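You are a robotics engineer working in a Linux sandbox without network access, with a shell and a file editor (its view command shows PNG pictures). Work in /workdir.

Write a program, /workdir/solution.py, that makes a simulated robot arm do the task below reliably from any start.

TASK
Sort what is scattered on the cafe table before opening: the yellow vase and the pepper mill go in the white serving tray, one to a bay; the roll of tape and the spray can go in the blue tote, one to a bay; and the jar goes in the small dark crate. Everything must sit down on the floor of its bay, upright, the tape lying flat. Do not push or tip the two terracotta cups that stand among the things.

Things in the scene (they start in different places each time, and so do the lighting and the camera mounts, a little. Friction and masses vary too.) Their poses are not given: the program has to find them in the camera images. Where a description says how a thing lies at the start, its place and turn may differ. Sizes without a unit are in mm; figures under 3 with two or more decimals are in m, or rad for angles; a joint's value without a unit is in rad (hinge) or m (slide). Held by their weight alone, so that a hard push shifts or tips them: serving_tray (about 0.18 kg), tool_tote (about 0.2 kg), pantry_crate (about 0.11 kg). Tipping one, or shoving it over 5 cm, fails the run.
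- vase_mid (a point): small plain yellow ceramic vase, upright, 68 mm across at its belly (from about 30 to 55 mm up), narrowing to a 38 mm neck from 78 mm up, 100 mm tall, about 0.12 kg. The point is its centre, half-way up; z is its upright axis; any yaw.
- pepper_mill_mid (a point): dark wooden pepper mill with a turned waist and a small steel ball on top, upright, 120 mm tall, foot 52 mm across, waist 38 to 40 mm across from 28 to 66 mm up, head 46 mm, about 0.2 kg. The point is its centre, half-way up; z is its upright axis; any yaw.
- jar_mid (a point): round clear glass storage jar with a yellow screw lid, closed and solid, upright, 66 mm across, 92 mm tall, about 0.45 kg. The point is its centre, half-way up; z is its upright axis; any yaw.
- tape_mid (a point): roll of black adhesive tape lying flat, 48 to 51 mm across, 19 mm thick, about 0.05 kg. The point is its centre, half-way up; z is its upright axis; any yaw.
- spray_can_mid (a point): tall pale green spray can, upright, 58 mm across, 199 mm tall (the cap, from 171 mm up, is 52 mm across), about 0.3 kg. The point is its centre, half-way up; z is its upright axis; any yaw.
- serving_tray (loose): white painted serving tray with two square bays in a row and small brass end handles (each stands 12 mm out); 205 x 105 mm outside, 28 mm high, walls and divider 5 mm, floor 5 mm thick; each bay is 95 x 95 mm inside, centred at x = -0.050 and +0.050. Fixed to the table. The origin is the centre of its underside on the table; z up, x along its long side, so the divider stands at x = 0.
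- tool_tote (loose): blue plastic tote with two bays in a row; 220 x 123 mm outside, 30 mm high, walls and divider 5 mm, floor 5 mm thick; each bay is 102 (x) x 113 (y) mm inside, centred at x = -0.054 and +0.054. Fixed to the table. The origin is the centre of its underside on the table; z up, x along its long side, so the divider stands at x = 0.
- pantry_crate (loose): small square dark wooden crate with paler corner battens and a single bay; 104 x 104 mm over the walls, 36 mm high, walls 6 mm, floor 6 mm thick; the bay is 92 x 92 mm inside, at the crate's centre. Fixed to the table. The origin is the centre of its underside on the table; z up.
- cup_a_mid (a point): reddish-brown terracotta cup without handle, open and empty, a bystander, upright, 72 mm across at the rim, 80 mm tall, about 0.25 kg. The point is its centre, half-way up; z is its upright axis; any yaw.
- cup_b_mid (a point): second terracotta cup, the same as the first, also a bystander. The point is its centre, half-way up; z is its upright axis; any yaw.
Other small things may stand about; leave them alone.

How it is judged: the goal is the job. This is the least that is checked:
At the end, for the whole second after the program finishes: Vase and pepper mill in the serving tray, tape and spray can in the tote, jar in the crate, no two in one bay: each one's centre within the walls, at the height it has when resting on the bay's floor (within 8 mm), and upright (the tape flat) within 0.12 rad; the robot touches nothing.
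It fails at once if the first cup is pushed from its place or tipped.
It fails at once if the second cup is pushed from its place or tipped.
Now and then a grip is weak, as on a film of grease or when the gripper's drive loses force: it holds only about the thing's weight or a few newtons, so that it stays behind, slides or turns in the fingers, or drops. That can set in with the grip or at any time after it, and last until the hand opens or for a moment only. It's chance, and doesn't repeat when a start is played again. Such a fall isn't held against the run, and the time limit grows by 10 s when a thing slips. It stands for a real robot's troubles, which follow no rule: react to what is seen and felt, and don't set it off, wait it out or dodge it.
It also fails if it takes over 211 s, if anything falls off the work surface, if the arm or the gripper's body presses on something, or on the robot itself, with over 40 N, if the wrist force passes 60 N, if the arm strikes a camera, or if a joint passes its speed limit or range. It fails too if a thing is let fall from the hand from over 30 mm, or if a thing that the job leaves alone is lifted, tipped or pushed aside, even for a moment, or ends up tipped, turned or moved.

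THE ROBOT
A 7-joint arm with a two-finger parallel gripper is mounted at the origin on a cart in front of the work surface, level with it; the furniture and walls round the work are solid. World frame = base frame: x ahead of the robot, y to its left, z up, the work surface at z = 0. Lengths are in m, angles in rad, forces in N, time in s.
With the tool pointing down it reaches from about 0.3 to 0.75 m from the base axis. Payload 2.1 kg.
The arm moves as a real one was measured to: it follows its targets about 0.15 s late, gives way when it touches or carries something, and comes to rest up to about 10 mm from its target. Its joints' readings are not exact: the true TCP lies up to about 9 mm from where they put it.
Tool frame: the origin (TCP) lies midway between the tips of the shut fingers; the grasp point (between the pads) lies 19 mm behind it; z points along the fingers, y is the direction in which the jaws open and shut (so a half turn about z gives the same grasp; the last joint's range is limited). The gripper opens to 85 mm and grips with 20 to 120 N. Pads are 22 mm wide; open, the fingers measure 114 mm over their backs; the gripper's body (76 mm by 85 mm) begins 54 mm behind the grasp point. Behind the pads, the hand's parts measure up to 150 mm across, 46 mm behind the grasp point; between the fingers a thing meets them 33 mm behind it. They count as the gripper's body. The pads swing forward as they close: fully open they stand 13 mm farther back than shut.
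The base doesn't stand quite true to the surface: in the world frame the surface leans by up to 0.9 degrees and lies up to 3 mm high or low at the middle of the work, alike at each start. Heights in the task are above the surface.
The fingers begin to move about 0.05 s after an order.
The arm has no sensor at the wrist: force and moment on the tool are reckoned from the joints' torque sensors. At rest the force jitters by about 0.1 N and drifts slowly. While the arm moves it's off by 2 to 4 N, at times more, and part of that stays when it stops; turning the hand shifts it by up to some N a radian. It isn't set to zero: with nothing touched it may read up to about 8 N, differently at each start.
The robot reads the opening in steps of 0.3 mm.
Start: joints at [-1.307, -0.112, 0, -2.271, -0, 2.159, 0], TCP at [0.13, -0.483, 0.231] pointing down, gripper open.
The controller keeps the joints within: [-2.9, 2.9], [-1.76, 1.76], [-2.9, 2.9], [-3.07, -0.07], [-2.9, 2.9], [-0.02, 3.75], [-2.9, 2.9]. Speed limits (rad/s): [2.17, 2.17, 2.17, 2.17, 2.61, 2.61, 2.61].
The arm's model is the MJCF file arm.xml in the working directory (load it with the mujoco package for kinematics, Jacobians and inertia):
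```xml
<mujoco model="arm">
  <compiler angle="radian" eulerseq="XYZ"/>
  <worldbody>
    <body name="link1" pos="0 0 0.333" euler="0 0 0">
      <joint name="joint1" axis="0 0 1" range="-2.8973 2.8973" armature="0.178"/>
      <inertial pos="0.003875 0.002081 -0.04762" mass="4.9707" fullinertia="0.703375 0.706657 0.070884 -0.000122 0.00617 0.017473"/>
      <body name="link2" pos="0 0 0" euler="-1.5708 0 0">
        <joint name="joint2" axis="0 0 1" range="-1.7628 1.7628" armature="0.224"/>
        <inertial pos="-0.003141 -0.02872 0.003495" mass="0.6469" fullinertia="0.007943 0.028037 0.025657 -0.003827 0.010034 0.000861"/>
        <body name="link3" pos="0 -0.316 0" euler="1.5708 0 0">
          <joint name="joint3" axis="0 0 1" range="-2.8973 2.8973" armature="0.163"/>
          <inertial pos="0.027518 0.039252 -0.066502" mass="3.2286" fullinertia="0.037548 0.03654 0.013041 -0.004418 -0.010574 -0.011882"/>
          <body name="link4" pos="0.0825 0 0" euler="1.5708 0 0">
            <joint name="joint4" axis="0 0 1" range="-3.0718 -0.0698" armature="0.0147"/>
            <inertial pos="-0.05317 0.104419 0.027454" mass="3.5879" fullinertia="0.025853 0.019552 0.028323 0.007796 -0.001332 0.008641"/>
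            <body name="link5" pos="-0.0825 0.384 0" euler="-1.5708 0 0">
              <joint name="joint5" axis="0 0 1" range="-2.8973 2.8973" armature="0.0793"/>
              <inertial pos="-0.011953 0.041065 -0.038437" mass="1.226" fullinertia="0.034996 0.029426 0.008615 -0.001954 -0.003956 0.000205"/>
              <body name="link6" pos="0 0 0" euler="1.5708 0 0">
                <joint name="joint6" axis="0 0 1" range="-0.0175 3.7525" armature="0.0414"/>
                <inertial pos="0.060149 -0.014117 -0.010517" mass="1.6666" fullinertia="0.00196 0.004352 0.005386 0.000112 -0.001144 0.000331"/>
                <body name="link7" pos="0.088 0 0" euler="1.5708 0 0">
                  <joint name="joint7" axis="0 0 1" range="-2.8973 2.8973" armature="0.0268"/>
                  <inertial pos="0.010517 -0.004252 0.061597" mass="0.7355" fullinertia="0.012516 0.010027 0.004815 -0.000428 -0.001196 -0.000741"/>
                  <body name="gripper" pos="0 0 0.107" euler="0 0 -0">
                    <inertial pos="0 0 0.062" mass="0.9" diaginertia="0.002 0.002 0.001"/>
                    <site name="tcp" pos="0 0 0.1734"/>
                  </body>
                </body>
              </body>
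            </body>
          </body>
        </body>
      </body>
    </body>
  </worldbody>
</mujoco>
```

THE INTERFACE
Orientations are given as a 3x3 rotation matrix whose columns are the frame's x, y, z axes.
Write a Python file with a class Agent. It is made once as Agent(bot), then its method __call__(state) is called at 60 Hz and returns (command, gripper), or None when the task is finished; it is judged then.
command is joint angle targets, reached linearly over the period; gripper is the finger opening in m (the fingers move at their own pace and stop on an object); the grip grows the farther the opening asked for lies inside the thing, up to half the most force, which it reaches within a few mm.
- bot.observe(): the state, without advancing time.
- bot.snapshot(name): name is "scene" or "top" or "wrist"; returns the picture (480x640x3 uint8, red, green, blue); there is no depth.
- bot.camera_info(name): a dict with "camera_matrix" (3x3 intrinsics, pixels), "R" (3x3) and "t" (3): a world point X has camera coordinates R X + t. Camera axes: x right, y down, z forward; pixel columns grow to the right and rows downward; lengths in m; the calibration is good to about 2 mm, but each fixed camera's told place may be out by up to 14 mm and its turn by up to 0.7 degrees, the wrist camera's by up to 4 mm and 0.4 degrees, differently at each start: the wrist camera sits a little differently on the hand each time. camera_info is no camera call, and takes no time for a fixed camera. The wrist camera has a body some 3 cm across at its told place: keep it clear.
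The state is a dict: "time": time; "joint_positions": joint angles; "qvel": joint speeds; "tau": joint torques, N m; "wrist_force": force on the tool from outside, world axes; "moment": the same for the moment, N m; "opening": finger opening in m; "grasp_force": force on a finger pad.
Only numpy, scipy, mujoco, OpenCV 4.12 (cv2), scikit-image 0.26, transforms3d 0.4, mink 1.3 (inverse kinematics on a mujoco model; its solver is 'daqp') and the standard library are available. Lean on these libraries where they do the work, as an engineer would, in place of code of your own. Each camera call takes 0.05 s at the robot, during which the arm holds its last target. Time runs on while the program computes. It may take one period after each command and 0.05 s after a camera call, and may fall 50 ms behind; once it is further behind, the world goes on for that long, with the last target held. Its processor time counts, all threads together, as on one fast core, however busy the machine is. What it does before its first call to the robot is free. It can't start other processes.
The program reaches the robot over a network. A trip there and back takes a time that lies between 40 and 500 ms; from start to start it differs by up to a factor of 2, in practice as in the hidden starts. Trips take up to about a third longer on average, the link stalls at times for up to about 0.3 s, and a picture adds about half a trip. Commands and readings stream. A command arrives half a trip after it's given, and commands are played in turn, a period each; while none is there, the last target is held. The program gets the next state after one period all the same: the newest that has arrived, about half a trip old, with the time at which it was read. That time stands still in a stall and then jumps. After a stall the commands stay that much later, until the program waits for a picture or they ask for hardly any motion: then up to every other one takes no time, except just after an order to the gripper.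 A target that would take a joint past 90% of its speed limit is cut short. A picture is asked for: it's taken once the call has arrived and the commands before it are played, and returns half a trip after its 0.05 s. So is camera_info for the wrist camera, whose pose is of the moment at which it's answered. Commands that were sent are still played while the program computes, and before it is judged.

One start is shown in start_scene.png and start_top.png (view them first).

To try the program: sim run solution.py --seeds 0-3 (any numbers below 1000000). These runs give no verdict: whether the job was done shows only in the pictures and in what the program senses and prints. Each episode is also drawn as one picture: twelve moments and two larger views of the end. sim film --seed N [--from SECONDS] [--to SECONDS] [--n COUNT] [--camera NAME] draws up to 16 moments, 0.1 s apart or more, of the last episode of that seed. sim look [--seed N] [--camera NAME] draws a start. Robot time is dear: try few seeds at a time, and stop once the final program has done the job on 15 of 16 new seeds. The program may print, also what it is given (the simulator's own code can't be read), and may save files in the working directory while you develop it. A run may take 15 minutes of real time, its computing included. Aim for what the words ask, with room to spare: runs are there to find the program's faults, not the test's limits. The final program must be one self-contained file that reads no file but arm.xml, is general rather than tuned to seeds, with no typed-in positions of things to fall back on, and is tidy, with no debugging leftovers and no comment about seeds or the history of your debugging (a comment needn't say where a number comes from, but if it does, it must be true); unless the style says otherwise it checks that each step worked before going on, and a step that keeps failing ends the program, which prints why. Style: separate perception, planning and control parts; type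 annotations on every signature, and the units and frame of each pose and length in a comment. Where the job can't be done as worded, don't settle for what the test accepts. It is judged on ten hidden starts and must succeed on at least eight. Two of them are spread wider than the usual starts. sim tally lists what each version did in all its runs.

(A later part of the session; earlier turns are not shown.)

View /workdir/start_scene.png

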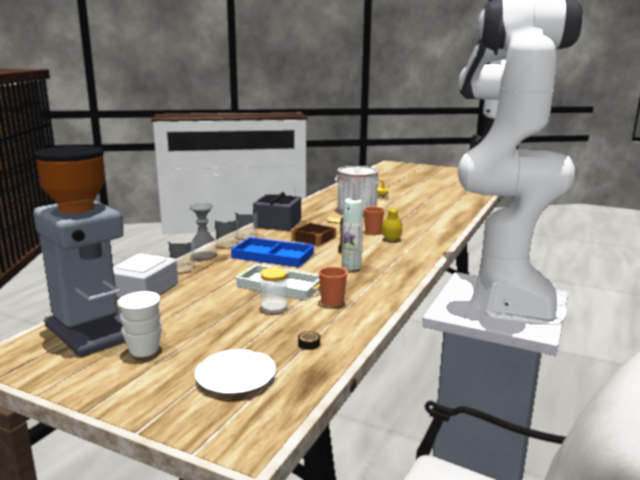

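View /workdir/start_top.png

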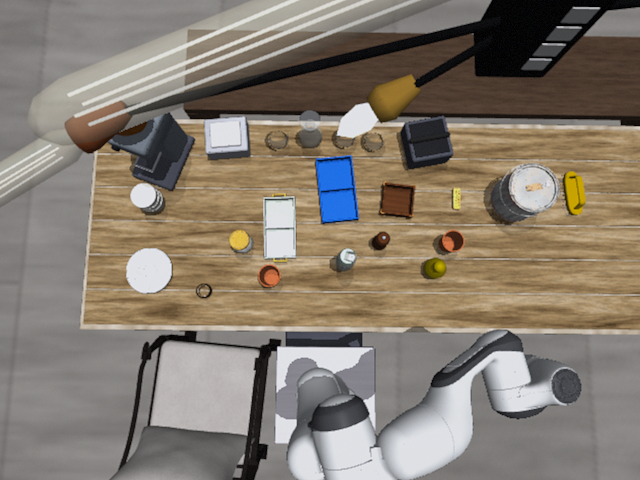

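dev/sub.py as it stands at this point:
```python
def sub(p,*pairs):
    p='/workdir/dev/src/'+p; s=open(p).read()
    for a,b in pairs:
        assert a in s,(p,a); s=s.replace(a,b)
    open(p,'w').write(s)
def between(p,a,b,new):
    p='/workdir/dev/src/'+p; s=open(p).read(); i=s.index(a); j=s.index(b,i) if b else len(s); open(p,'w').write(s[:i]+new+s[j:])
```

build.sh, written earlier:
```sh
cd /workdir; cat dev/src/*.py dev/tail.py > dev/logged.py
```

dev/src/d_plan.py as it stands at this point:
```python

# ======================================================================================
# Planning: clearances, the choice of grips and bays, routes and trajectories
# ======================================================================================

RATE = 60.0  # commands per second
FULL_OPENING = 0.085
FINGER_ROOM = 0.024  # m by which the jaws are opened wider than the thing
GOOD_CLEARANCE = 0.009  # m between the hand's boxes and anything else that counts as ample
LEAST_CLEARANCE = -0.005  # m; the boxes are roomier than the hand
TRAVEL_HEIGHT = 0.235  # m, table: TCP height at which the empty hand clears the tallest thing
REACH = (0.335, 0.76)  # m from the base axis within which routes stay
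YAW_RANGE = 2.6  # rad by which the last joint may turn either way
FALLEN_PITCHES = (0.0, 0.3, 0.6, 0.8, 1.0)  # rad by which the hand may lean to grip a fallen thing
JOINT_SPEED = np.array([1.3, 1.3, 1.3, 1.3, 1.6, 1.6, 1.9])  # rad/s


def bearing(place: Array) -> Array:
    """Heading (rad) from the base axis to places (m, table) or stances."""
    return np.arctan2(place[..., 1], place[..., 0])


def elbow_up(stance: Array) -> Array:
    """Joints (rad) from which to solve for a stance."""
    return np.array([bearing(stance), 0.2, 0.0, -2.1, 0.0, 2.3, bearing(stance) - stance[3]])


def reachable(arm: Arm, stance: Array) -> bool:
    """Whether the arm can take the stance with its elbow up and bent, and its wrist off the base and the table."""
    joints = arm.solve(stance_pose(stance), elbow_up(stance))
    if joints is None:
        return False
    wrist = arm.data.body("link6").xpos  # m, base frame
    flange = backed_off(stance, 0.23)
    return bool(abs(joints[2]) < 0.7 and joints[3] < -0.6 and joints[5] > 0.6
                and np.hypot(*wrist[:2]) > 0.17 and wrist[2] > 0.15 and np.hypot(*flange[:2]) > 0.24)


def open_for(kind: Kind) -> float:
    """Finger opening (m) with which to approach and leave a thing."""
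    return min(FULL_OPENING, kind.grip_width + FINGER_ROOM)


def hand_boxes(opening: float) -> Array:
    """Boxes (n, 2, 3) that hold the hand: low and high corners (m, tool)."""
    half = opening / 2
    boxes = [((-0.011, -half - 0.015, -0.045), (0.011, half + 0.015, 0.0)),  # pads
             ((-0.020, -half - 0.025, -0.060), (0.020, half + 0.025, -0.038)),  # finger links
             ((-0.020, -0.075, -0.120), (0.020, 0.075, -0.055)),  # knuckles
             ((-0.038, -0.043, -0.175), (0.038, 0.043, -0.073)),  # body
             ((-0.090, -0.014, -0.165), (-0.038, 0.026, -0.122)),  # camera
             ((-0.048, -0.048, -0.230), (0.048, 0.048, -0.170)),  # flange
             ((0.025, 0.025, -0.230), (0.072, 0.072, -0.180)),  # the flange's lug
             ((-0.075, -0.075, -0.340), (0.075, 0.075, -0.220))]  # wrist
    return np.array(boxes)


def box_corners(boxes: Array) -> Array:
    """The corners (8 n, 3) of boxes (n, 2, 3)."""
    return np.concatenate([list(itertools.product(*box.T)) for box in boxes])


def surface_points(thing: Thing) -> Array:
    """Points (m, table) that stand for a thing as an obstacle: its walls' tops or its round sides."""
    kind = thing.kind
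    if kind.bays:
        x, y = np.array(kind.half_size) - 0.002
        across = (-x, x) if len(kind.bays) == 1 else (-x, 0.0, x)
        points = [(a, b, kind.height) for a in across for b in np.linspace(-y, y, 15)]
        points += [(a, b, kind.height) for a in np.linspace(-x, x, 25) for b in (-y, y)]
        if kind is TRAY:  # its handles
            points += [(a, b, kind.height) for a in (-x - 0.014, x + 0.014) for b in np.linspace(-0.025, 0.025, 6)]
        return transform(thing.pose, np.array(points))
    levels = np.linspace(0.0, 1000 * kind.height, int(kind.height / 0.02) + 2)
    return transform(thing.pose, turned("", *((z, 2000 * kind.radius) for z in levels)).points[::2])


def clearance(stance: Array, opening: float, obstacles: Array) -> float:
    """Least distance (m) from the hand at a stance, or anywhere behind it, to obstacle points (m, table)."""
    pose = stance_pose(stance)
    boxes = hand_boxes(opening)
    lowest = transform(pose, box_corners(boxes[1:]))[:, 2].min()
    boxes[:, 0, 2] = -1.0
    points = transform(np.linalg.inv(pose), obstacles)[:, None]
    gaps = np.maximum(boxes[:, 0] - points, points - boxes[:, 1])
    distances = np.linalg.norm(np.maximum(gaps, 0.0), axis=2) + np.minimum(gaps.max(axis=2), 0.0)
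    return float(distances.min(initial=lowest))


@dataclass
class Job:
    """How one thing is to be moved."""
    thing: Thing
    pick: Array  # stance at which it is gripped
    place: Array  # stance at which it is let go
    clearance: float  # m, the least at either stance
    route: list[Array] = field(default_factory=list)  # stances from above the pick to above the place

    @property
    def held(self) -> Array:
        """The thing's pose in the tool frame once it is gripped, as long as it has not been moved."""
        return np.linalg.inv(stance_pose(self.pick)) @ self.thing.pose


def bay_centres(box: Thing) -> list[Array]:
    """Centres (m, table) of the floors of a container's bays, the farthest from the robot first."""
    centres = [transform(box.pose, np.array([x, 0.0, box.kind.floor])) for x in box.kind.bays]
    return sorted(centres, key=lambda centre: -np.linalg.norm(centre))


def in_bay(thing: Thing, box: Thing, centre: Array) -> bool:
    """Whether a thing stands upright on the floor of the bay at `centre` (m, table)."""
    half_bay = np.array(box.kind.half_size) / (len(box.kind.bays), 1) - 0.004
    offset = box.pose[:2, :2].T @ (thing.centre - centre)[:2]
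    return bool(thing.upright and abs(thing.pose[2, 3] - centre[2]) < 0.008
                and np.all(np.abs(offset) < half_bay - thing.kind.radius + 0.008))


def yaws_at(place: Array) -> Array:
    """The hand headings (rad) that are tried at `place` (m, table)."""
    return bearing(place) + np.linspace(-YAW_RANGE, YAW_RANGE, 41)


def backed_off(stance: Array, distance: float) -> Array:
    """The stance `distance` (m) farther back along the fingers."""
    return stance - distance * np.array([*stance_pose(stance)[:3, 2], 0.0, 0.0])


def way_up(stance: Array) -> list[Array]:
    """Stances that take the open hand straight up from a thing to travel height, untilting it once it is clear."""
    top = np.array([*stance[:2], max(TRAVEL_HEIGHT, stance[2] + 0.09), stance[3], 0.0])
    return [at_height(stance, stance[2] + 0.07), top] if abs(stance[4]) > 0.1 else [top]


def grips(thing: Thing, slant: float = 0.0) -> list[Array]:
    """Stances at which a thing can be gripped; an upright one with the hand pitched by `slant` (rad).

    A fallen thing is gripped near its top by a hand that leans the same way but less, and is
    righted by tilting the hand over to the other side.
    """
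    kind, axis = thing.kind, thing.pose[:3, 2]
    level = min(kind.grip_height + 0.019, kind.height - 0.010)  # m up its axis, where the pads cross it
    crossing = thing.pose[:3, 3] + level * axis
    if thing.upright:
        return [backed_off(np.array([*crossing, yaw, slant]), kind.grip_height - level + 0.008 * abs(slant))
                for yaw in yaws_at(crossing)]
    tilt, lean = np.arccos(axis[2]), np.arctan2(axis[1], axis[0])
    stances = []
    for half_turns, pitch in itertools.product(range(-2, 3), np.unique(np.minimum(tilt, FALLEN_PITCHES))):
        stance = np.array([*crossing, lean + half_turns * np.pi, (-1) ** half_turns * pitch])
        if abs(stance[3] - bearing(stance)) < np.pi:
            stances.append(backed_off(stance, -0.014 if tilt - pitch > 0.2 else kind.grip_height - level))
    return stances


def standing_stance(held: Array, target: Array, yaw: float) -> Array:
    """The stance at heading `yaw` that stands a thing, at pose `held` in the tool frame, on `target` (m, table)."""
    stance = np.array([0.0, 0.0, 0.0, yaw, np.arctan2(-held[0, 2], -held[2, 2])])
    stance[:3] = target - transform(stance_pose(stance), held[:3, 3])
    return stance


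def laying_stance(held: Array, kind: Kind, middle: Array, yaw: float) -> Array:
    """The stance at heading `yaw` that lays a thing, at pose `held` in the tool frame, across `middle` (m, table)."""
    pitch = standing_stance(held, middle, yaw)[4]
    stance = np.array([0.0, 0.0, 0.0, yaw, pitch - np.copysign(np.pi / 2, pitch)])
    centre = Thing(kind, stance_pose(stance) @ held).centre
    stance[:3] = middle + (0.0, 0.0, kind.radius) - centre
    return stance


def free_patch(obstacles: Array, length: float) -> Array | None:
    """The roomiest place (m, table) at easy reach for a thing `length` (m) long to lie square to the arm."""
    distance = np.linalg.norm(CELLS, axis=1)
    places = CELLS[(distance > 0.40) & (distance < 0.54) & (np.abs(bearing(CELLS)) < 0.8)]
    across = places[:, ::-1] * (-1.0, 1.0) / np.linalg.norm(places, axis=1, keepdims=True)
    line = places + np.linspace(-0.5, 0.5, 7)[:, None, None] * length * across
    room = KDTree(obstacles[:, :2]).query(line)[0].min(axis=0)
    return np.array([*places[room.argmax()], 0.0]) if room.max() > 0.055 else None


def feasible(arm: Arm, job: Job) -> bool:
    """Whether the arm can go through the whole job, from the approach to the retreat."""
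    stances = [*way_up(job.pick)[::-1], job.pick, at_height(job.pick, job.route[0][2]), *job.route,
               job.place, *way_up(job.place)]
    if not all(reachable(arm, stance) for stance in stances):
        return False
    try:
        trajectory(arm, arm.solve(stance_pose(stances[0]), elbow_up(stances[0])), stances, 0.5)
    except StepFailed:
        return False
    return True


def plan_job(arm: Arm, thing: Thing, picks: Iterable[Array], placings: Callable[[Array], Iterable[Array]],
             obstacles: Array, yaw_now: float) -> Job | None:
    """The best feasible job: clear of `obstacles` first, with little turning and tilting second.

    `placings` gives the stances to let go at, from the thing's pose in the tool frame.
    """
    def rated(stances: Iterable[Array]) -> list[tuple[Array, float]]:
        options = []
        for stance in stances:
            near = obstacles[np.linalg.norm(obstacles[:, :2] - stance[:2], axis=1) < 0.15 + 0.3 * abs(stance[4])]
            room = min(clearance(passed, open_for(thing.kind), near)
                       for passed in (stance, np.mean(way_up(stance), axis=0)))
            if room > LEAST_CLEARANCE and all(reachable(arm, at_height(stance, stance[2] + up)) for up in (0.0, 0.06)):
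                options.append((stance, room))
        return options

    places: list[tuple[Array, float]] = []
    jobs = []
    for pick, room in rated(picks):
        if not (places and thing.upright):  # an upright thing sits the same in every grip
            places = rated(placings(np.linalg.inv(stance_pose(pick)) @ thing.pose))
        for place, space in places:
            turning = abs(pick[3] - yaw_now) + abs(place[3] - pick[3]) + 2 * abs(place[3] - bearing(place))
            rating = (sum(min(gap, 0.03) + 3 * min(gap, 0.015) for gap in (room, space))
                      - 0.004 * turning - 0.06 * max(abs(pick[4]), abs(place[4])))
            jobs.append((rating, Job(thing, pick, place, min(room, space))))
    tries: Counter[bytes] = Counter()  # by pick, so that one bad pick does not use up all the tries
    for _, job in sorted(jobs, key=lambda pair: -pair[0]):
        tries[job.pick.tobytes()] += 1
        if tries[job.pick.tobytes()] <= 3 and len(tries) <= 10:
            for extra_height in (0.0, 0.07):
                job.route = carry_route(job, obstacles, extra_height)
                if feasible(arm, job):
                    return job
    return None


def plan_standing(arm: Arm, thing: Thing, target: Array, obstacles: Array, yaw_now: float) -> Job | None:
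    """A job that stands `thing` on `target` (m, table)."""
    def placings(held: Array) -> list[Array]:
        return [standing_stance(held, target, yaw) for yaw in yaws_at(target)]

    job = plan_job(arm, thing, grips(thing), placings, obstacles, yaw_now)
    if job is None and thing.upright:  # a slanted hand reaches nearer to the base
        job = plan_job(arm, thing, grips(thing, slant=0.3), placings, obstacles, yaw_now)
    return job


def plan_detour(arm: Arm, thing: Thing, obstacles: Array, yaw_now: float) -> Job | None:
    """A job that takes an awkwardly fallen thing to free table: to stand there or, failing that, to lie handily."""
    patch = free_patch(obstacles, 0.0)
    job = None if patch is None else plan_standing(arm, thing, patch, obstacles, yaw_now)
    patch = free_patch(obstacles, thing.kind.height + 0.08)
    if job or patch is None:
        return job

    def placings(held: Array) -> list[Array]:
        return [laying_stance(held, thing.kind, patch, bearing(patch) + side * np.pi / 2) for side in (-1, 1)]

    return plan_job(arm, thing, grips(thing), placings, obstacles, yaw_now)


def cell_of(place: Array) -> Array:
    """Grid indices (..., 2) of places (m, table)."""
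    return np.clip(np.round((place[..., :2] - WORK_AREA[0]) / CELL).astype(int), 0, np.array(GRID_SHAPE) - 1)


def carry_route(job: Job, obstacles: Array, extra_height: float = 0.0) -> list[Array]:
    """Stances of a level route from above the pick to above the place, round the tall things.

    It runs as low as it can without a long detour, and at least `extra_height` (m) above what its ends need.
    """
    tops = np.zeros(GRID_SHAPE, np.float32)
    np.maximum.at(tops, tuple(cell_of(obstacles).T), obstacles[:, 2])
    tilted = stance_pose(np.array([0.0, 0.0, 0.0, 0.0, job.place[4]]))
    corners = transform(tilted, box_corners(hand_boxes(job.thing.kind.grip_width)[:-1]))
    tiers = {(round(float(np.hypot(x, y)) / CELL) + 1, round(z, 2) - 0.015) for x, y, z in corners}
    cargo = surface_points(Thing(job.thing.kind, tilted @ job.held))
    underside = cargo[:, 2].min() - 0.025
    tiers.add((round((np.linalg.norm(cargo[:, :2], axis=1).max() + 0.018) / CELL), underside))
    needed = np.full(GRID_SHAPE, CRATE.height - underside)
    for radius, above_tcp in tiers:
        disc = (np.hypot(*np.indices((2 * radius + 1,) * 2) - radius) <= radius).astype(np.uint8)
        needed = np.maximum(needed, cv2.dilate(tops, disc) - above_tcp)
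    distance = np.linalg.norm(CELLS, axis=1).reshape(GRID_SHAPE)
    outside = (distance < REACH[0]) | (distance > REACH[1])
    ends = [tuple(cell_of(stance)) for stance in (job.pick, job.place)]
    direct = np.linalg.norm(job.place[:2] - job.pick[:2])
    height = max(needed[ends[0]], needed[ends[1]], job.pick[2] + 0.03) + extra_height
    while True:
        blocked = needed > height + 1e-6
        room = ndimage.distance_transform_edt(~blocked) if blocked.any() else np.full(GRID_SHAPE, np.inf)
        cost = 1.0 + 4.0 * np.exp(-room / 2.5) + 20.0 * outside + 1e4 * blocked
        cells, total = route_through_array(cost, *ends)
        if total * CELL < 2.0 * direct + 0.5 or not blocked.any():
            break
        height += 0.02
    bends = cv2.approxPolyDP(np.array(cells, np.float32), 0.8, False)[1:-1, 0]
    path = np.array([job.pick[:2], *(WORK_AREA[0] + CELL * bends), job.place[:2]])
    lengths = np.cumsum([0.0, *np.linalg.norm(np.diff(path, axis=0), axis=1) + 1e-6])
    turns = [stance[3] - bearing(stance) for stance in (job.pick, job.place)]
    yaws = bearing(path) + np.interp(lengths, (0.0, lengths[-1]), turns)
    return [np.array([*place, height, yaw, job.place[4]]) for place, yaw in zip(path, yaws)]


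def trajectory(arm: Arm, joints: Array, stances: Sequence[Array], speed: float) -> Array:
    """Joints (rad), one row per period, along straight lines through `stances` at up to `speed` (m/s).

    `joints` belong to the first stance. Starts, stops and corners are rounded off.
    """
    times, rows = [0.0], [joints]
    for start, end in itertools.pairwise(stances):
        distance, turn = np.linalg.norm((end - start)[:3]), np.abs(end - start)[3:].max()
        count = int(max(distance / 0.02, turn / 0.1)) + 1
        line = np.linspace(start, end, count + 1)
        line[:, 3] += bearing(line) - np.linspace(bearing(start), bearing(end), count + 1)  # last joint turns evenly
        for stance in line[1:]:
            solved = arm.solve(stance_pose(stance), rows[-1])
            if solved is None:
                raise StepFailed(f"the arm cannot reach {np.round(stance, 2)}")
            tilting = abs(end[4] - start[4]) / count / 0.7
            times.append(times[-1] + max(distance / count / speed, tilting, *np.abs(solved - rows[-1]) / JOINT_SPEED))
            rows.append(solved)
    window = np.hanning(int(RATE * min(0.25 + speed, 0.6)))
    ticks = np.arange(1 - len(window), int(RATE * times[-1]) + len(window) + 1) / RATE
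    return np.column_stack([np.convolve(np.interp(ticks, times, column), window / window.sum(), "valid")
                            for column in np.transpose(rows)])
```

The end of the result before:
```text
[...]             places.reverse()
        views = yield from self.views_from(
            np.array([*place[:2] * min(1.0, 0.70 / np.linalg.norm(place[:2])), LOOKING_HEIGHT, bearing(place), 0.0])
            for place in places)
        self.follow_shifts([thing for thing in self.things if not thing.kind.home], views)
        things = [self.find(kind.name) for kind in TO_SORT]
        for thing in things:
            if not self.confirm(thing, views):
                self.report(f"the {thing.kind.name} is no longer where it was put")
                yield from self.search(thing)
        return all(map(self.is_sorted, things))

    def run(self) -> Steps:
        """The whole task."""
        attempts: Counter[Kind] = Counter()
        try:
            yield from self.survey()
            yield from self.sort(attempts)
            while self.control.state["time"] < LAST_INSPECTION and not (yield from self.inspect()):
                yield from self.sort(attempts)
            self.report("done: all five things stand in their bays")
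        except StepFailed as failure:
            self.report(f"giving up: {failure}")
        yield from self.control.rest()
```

```bash
cd /workdir/dev; python - <<'EOF'
from sub import *
sub('d_plan.py',("places = CELLS[(distance > 0.40) & (distance < 0.54) & (np.abs(bearing(CELLS)) < 0.8)]","places = CELLS[(distance > 0.40) & (distance < 0.54) & (CELLS[:, 0] > 0.36)]"))
EOF
cd ..; sh dev/build.sh; cat dev/topple_tail.py dev/lean_tail.py; time python dev/mc.py 400 416 2>&1 | tail -30
```

```text


_B=Agent
class Agent(_B):
    """Dev only: lays things over on purpose, then lets the normal recovery deal with them."""
    def topple(s,thing):
        c=s.control; k=thing.kind; obs=s.obstacles(thing); rng=np.random.default_rng(int(abs(thing.centre[0])*1e3))
        for _ in range(3000):
            p=np.array([rng.uniform(.33,.62),rng.uniform(-.4,.4),0]); yaw=bearing(p)+rng.uniform(-2.4,2.4); side=rng.choice([-1,1])
            d=side*np.array([np.cos(yaw),np.sin(yaw),0]); line=p+np.outer(np.linspace(0,k.height+.05,8),d)
            if np.linalg.norm(obs[:,None,:2]-line[None,:,:2],axis=2).min()<k.radius+.05 or line[-1,0]<.31 or np.linalg.norm(line[-1])>.68: continue
            job=plan_standing(s.arm,thing,p,obs,c.stance[3])
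            if not job: continue
            job.place[3]=yaw; job.route=carry_route(job,obs); a=side*{'jar':.8,'vase':.7,'tape':0}.get(k.name,.55)
            st=np.array([*(p+d*k.grip_height*abs(np.sin(a))),yaw,a]); st[2]=k.grip_height*np.cos(a)+k.radius*abs(np.sin(a))
            if feasible(s.arm,job) and reachable(s.arm,st) and clearance(st,.085,obs)>.02: break
        else: return
        yield from s.pick(job,False); yield from s.carry(job,False)
        yield from c.move([at_height(st,st[2]+.04)],.15); yield from c.touch_down(st)
        thing.pose=make_pose(p); yield from s.let_go(thing); s.report(f'TOPPLED {k.name} at {p.round(2)} towards {d.round(2)}')
        yield from s.search(thing)
    def run(s):
        global TO_SORT
        try:
            yield from s.survey()
            n=int(s.find('tote').centre[0]*200)%2
            TO_SORT=KINDS_TO_TOPPLE
            for k in TO_SORT:
                for _ in range(2):
                    try: yield from s.topple(s.find(k.name)); break
                    except StepFailed as e:
                        s.report(f'harness: {e}'); yield from s.let_go(s.find(k.name)); yield from s.search(s.find(k.name))
                        if not s.find(k.name).upright: break
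            yield from s.sort(Counter())
        except StepFailed as e: s.report(f'giving up: {e}')


_C=Agent
class Agent(_C):
    """Dev only: lets things fall over in or on their containers."""
    def topple(s,thing):
        c=s.control; k=thing.kind; obs=s.obstacles(thing); box=s.find(k.home); p=bay_centres(box)[-1]
        job=plan_standing(s.arm,thing,p,obs,c.stance[3]); yaw=heading(box.pose); yaw-=np.pi*np.round(yaw/np.pi); d=np.array([np.cos(yaw),np.sin(yaw),0]); job.place[3]=yaw; job.route=carry_route(job,obs)
        yield from s.pick(job,False); yield from s.carry(job,False)
        if k is TAPE: st=np.array([*(p+d*.041),yaw,0]); st[2]=.031
        elif k is JAR: st=np.array([*(p+d*.03),yaw,0]); st[2]=.036+k.grip_height
        else: a=.45; st=np.array([*(p+d*k.grip_height*np.sin(a)-d*.008),yaw,a]); st[2]=.005+k.grip_height*np.cos(a)+k.radius*np.sin(a)
        yield from c.move([at_height(st,st[2]+.025)],.15); yield from c.touch_down(st)
        thing.pose=make_pose(p); yield from s.let_go(thing); s.report(f'TOPPLED {k.name} at {p.round(2)} towards {d.round(2)}')
        yield from s.search(thing)
405 91 0.012 (0.012, 'tape', False) (np.float64(0.016), 'vase') 0.219 0.76 []
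412 85 0.012 (0.012, 'tape', False) (np.float64(0.016), 'vase') 0.218 0.74 []
16 fail 0 time 91 v 0.76 maxh [0.088 0.188 0.219]

real	0m19.117s
user	1m12.981s
sys	0m0.152s
```

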